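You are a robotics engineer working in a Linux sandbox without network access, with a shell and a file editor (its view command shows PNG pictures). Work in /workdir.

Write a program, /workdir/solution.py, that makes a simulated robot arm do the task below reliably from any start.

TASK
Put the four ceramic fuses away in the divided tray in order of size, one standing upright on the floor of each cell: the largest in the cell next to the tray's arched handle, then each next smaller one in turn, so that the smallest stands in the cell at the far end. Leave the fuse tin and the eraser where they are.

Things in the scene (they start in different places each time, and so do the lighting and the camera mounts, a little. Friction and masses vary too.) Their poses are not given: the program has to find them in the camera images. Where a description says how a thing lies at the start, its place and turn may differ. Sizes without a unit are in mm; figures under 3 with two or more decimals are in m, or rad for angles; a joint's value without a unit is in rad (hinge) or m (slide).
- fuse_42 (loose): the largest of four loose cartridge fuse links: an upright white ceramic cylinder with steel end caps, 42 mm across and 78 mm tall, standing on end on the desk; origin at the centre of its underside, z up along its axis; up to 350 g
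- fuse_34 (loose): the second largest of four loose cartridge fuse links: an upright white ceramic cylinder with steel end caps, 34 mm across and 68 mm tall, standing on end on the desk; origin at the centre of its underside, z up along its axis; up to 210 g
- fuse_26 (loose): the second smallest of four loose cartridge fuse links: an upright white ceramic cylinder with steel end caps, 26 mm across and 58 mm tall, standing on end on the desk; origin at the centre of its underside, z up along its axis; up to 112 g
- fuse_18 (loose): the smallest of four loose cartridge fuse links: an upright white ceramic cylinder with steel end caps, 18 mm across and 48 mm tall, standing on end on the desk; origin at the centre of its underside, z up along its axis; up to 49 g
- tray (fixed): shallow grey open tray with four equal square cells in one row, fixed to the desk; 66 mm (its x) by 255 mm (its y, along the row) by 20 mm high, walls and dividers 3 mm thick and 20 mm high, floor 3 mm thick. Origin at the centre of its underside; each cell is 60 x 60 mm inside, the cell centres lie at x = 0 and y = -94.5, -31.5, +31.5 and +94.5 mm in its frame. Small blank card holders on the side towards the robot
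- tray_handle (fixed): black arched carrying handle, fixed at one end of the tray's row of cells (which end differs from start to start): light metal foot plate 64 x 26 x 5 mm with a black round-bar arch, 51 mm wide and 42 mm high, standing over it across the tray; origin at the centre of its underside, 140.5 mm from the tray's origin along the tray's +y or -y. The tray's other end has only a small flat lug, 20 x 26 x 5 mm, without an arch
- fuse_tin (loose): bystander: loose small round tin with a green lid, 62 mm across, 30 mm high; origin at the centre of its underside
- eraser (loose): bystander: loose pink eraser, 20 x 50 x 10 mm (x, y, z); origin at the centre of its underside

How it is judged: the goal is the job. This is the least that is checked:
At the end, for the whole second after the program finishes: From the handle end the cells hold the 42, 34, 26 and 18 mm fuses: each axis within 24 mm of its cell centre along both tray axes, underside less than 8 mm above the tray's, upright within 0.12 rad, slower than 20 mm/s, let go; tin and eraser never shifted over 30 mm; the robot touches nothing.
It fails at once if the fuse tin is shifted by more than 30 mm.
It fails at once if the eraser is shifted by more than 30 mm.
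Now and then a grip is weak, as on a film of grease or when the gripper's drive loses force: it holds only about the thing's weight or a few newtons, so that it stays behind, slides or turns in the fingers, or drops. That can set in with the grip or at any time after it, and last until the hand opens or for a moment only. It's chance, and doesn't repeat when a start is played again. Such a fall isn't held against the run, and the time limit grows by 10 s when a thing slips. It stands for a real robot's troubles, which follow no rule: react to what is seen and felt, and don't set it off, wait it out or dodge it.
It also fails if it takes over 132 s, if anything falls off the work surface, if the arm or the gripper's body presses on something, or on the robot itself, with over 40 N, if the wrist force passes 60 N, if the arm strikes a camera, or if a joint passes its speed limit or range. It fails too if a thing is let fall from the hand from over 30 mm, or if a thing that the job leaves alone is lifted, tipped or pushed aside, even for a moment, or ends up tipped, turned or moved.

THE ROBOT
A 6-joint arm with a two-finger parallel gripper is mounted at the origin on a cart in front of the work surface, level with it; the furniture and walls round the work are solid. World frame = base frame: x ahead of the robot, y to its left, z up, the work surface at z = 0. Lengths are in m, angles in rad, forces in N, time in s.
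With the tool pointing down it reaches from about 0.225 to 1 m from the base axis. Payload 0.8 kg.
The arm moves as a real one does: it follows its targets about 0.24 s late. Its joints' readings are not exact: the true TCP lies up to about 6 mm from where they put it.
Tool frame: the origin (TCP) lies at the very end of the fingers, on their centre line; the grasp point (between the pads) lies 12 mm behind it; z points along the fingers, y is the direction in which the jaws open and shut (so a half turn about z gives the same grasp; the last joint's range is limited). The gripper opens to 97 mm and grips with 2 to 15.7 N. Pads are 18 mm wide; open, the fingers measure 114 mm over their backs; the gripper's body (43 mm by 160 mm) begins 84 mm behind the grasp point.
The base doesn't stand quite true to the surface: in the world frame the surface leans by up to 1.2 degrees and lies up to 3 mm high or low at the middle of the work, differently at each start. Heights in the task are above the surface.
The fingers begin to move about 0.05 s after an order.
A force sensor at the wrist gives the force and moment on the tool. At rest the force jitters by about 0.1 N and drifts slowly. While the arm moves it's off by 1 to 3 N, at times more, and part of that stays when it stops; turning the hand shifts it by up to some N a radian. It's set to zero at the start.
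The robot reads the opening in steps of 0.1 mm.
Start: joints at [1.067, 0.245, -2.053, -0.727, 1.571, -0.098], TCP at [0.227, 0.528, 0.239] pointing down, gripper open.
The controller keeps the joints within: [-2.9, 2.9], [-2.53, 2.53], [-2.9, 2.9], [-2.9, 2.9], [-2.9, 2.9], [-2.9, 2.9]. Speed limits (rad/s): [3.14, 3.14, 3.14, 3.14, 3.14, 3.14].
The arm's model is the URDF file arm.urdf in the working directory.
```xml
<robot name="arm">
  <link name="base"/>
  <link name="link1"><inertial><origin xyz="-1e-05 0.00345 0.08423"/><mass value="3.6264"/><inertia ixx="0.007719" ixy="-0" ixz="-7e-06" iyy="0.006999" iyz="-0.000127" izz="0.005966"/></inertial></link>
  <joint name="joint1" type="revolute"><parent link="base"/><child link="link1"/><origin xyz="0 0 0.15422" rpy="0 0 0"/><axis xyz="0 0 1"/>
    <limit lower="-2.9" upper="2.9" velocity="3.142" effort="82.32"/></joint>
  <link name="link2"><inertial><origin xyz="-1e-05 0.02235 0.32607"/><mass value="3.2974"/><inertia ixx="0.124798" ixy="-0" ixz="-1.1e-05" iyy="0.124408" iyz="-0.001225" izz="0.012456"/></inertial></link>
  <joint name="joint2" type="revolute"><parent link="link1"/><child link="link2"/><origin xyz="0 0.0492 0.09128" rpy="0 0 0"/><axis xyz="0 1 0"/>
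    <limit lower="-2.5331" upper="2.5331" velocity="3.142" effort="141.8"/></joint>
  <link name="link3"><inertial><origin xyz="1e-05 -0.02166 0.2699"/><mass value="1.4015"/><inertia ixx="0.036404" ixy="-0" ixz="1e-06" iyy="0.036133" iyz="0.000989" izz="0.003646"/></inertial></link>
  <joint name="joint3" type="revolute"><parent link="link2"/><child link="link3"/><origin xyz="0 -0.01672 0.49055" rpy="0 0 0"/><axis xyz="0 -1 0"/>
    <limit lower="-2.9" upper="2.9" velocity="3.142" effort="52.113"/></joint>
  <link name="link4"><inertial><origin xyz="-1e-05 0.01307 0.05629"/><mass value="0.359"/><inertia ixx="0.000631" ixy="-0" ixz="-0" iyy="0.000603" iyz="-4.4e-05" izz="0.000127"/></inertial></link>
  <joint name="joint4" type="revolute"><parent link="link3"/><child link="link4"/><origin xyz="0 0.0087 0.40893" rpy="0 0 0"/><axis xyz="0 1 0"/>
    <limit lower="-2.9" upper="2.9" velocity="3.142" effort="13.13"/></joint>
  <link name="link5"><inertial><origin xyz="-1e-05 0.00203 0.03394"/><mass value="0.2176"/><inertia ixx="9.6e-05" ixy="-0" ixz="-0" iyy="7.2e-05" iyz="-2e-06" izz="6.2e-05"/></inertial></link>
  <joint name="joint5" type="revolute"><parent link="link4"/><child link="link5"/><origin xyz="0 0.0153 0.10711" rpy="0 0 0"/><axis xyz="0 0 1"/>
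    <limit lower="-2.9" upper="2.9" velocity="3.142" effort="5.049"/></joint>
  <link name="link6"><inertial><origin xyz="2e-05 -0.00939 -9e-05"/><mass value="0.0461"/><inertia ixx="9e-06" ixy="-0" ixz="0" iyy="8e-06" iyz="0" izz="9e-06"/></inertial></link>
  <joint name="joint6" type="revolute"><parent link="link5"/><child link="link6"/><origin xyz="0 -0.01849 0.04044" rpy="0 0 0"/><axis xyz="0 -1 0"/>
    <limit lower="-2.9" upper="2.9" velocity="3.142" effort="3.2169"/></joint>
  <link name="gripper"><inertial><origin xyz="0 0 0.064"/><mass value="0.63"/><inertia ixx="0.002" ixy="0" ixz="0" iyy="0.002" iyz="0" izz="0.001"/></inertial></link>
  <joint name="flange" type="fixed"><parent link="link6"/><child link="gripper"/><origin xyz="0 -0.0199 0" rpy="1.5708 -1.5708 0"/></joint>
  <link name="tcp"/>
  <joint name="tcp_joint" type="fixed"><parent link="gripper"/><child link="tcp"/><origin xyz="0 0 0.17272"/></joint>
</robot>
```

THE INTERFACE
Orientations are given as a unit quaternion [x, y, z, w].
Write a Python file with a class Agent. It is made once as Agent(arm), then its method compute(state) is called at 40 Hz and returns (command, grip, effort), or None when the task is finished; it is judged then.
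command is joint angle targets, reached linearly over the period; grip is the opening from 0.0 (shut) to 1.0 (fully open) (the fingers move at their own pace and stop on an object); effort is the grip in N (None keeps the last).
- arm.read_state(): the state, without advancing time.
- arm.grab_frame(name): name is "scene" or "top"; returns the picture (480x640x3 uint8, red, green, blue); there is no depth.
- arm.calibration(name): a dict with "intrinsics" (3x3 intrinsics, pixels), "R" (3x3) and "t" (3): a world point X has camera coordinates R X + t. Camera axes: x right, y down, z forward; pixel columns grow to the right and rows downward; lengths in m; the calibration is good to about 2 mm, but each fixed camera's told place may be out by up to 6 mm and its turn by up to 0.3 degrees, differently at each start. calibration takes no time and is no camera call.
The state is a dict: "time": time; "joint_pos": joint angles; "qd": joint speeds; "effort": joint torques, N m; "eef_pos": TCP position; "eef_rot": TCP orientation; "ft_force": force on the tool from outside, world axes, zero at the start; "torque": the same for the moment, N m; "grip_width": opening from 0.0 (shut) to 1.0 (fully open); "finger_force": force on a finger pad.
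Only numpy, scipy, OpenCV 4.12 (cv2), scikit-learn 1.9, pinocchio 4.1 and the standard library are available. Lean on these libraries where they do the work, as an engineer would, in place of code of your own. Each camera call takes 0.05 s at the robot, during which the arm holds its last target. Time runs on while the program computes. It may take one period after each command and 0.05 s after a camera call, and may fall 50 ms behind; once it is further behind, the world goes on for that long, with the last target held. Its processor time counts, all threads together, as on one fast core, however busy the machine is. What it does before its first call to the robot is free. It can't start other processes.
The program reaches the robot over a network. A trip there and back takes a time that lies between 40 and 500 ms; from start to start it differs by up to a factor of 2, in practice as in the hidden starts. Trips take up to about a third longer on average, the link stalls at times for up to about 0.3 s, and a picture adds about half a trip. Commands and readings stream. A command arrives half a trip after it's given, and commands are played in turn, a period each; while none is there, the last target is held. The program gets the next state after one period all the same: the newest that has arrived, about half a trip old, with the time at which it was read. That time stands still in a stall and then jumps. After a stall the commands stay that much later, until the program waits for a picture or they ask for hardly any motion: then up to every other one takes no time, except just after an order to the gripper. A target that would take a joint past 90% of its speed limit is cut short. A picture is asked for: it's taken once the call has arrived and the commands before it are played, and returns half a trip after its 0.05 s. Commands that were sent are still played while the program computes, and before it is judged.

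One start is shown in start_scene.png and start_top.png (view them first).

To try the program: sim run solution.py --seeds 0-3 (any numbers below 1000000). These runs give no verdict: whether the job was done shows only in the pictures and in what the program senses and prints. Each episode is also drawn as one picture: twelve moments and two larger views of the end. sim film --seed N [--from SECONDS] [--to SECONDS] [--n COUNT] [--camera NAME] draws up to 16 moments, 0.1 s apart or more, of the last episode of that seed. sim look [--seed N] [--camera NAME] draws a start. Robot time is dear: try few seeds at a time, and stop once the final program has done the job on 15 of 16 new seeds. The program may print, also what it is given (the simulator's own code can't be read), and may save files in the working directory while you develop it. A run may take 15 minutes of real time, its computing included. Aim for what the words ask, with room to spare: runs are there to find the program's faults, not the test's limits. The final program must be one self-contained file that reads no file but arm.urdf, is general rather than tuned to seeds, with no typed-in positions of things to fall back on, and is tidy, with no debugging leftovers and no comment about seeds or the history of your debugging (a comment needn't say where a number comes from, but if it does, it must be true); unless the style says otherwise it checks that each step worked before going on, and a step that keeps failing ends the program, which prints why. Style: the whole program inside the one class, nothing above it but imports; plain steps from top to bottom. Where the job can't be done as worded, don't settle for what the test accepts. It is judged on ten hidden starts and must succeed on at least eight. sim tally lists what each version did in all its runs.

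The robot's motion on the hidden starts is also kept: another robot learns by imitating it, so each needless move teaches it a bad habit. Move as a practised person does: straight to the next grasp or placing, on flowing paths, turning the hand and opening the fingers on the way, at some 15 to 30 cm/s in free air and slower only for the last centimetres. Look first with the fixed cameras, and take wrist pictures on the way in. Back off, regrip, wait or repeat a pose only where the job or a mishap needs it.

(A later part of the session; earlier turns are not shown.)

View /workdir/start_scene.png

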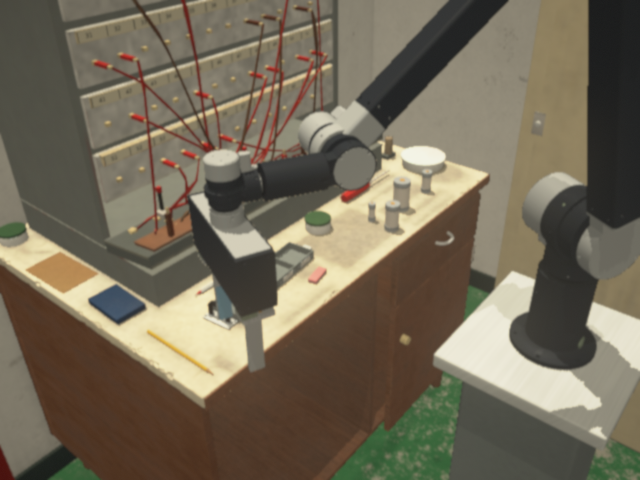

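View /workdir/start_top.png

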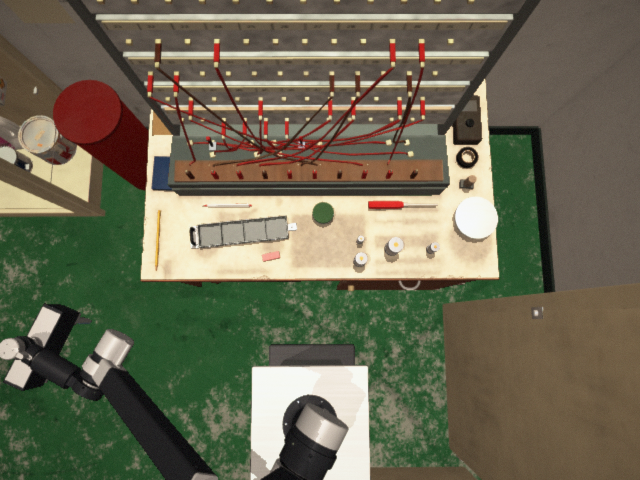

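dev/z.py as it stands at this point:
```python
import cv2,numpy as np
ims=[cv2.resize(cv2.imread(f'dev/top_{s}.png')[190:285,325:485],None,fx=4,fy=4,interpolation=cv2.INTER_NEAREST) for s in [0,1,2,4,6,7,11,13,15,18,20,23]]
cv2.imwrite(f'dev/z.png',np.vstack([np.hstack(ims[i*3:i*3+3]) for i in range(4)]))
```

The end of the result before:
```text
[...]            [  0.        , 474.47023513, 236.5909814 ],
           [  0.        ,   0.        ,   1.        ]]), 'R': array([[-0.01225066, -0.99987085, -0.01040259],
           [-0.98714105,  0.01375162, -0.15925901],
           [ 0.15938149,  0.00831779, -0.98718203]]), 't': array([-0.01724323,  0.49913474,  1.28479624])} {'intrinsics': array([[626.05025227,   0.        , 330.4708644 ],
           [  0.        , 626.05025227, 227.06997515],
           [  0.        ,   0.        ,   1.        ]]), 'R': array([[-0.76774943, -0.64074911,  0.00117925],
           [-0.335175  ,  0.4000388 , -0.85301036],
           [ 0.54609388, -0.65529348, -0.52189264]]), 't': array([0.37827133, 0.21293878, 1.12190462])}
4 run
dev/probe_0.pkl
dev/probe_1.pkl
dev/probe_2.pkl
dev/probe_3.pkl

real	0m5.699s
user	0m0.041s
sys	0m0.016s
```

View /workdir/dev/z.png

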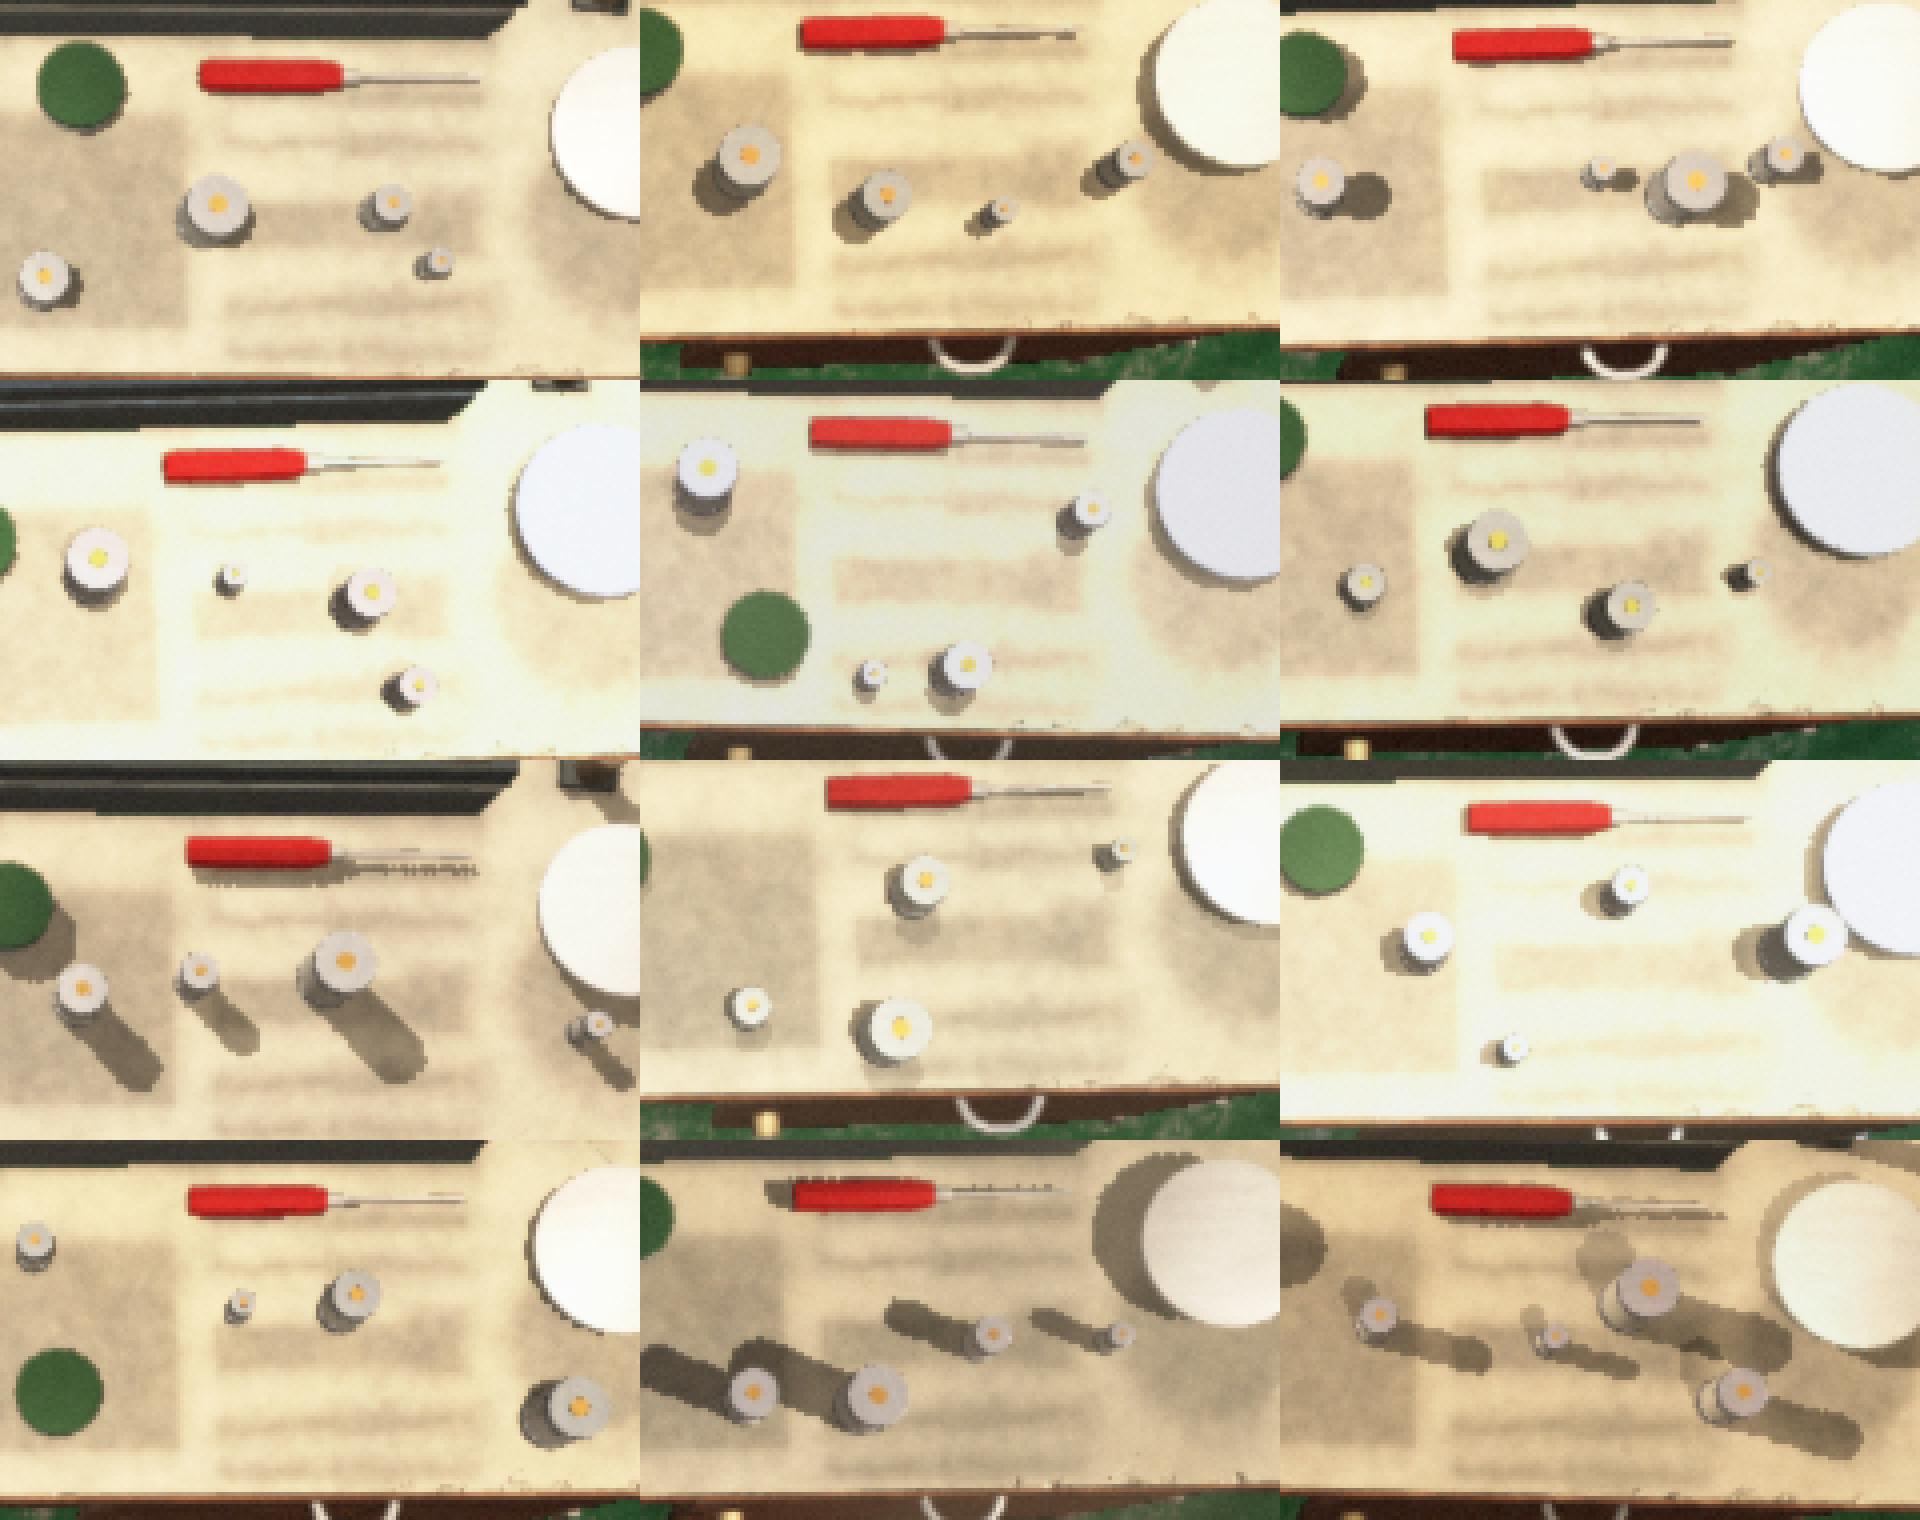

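```bash
cd /workdir; for s in $(seq 24 79); do p=$(sim look --seed $s --camera top | awk '{print $2}'); mv $p dev/top_$s.png; done; rm -f pics/look*
cat > dev/z.py <<E
import cv2,numpy as np,pickle
ims=[cv2.resize(cv2.imread(f'dev/top_{s}.png')[210:280,165:325],None,fx=4,fy=4,interpolation=cv2.INTER_NEAREST) for s in [0,1,2,4,6,7,11,13,15,18,20,23,14,16,22]]
cv2.imwrite(f'dev/z.png',np.vstack([np.hstack(ims[i*3:i*3+3]) for i in range(5)]))
for i in range(4):
    d=pickle.load(open(f'dev/probe_{i}.pkl','rb'))
    print(i,[np.abs(d['top'][...,::-1].astype(int)-cv2.imread(f'dev/top_{s}.png')).mean().round(1) for s in range(4)],[(-d[c]['R'].T@d[c]['t']).round(3) for c in ('top_cal','scene_cal')])
d=pickle.load(open(f'dev/probe_0.pkl','rb'))
a=cv2.resize(d['scene'][100:400,60:480,::-1],None,fx=4,fy=4,interpolation=cv2.INTER_CUBIC)
cv2.imwrite('dev/z2.png',a)
a=cv2.resize(d['top'][100:400,100:520,::-1],None,fx=4,fy=4,interpolation=cv2.INTER_CUBIC)
cv2.imwrite('dev/z3.png',a)
E
python dev/z.py
```

View /workdir/dev/z.png

View /workdir/dev/z2.png

View /workdir/dev/z3.png

```text
0 [np.float64(24.7), np.float64(27.3), np.float64(23.8), np.float64(2.1)] [array([ 0.288, -0.035,  1.348]), array([-0.251,  0.892,  0.767])]
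1 [np.float64(2.1), np.float64(34.5), np.float64(28.0), np.float64(24.7)] [array([ 0.314, -0.023,  1.338]), array([-0.24 ,  0.877,  0.779])]
2 [np.float64(34.5), np.float64(2.2), np.float64(32.6), np.float64(27.3)] [array([ 0.335, -0.018,  1.333]), array([-0.211,  0.905,  0.779])]
3 [np.float64(28.0), np.float64(32.6), np.float64(2.1), np.float64(23.8)] [array([ 0.295, -0.045,  1.358]), array([-0.248,  0.874,  0.784])]
```

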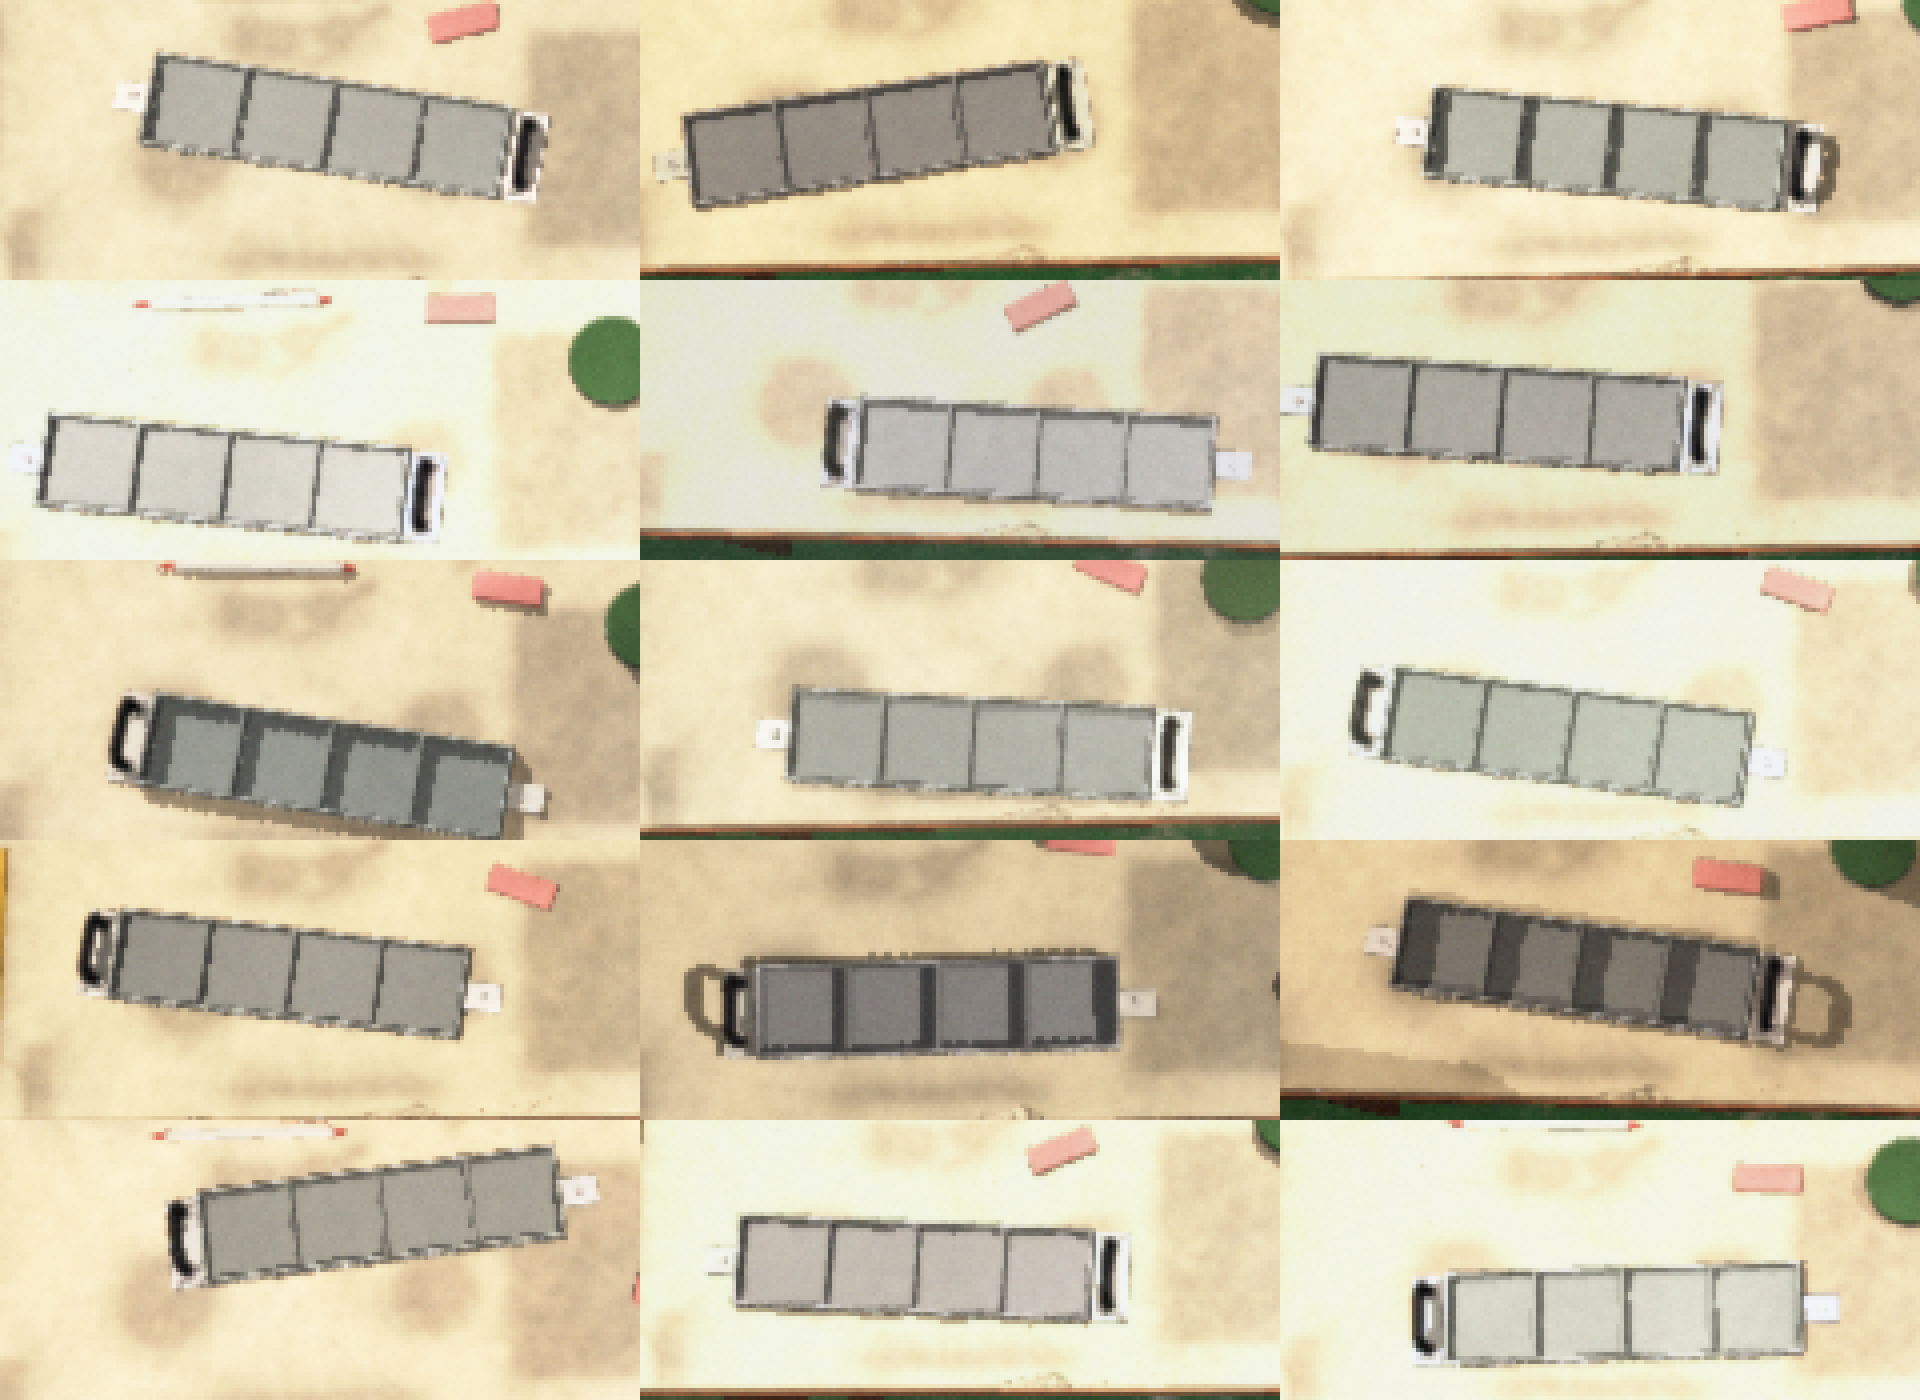

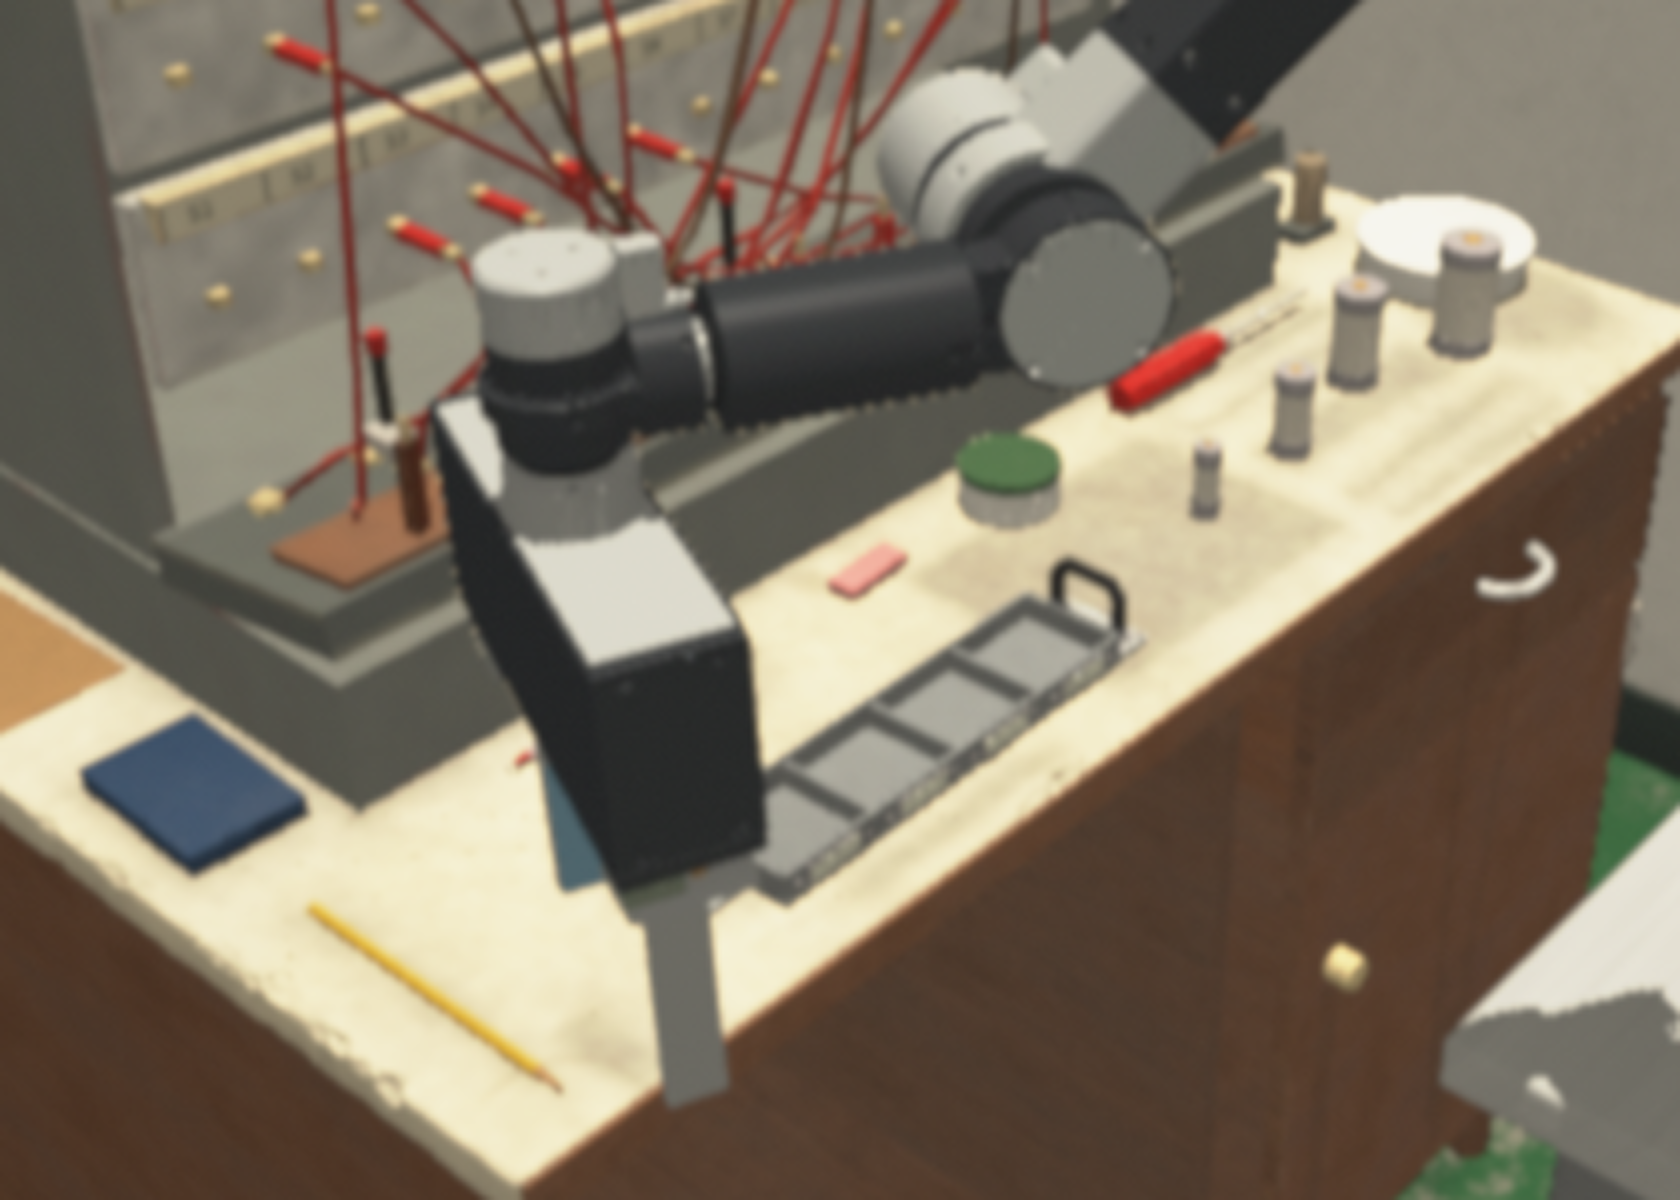

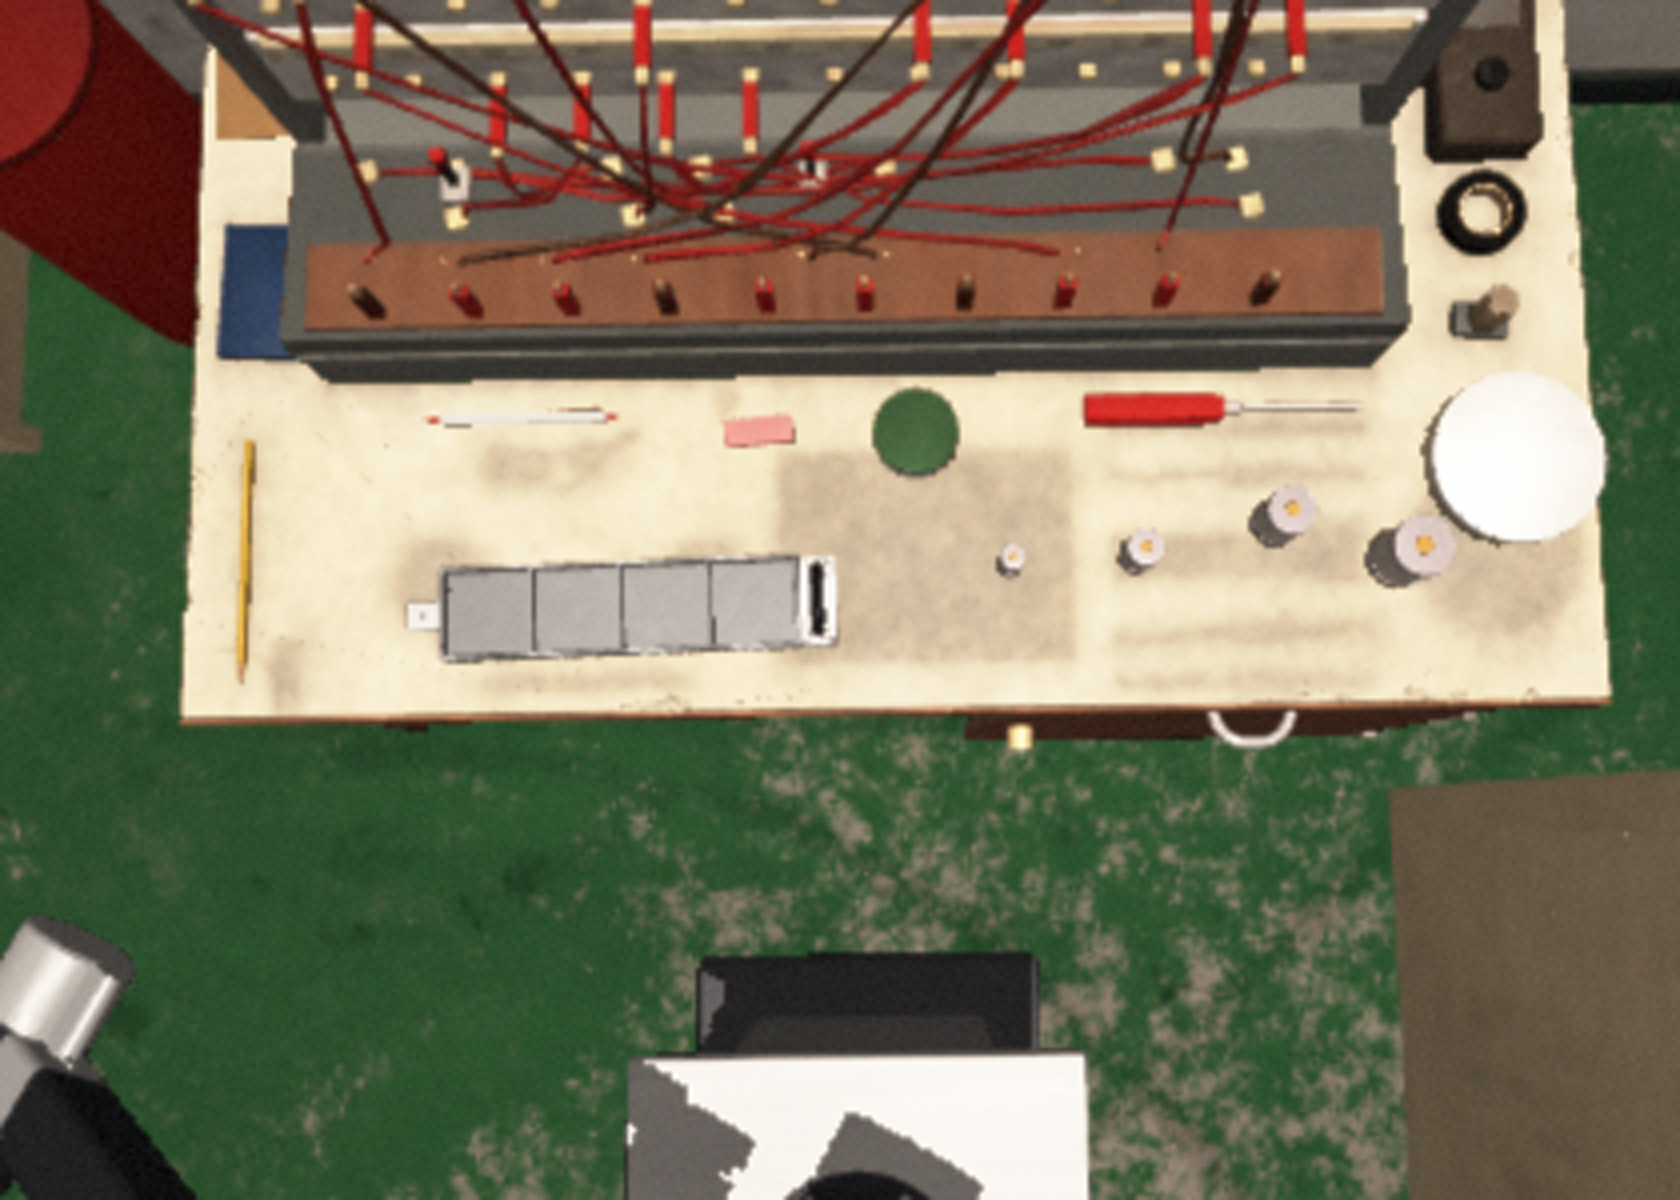

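```bash
cd /workdir; cat > dev/tri.py <<E
import cv2,numpy as np,pickle
d=pickle.load(open(f'dev/probe_0.pkl','rb'))
def P(c): return c['intrinsics']@np.c_[c['R'],c['t']]
def tri(a,b):
    a=(np.array(a)+.5)/4-.5+[100,100]; b=(np.array(b)+.5)/4-.5+[60,100]
    X=cv2.triangulatePoints(P(d['top_cal']),P(d['scene_cal']),a.reshape(2,1),b.reshape(2,1))[:,0]; X=X[:3]/X[3]
    e=P(d['top_cal'])@np.r_[X,1]
    return X.round(4),(e[:2]/e[2]-a).round(1)
for n,a,b in [('base corner',(330,382),(360,808)),('shelf corner',(283,345),(325,620)),('shelf r',(1410,322),(1283,128)),('plug',(352,287),(408,432)),('lever',(437,155),(376,335)),('dish',(1518,456),(1446,236)),('f42',(1425,544),(1472,239)),('f34',(1292,508),(1360,286)),('f26',(1146,546),(1295,372)),('f18',(1012,555),(1207,447)),('tin',(916,430),(1008,459)),('desk',(182,718),(520,1185)),('stamp',(1502,300),(1310,158)),('screw',(1086,408),(1118,390))]: print(n,*tri(a,b))
cv2.imwrite('dev/z.png',cv2.resize(d['top'][280:420,0:160,::-1],None,fx=6,fy=6,interpolation=cv2.INTER_CUBIC))
for h in (.24,.25,.26,.27,.28):
  for c in ('top_cal','scene_cal'):
    e=P(d[c])@np.r_[d['st']['eef_pos']+[0,0,h],1]; print(h,c,e[:2]/e[2], (e[:2]/e[2]-[60,100]+.5)*4)
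E
python dev/tri.py
```

View /workdir/dev/z.png

```text
base corner [0.6357 0.3755 0.0048] [-0.9 -1. ]
shelf corner [0.6342 0.3754 0.1154] [-1.3 -1.4]
shelf r [ 0.637  -0.3818  0.1165] [-0.6 -1. ]
plug [0.6501 0.3078 0.1813] [-0.2 -0.3]
lever [0.7396 0.2575 0.1822] [-1.  -1.1]
dish [ 0.5635 -0.4785  0.0254] [-0.6 -0.9]
f42 [ 0.4939 -0.3948  0.0745] [-0.7 -1.1]
f34 [ 0.5212 -0.3083  0.065 ] [-0.6 -1. ]
f26 [ 0.4987 -0.2088  0.0524] [-0.7 -1.1]
f18 [ 0.4949 -0.117   0.0425] [-0.7 -1. ]
tin [ 0.5891 -0.0509  0.0285] [-1.  -1.3]
desk [ 0.3931  0.4768 -0.0068] [-0.9 -1.1]
stamp [ 0.6688 -0.4628  0.0593] [-0.8 -1.2]
screw [ 0.6061 -0.1735  0.017 ] [-0.9 -1.3]
0.24 top_cal [ 11.27589445 351.35849804] [-192.8964222  1007.43399218]
0.24 scene_cal [202.04278156 169.90745198] [570.17112624 281.62980793]
0.25 top_cal [  7.62357032 351.80564561] [-207.5057187  1009.22258242]
0.25 scene_cal [201.01553134 161.16936103] [566.06212536 246.67744412]
0.26 top_cal [  3.88478142 352.2633789 ] [-222.46087433 1011.05351558]
0.26 scene_cal [199.9715294  152.28877505] [561.88611761 211.15510021]
0.27 top_cal [5.64205125e-02 3.52732078e+02] [-237.77431795 1012.92831331]
0.27 scene_cal [198.91036261 143.26217983] [557.64145046 175.0487193 ]
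0.28 top_cal [ -3.8647703  353.21214276] [-253.4590812  1014.84857104]
0.28 scene_cal [197.83160414 134.08594461] [553.32641658 138.34377843]
```

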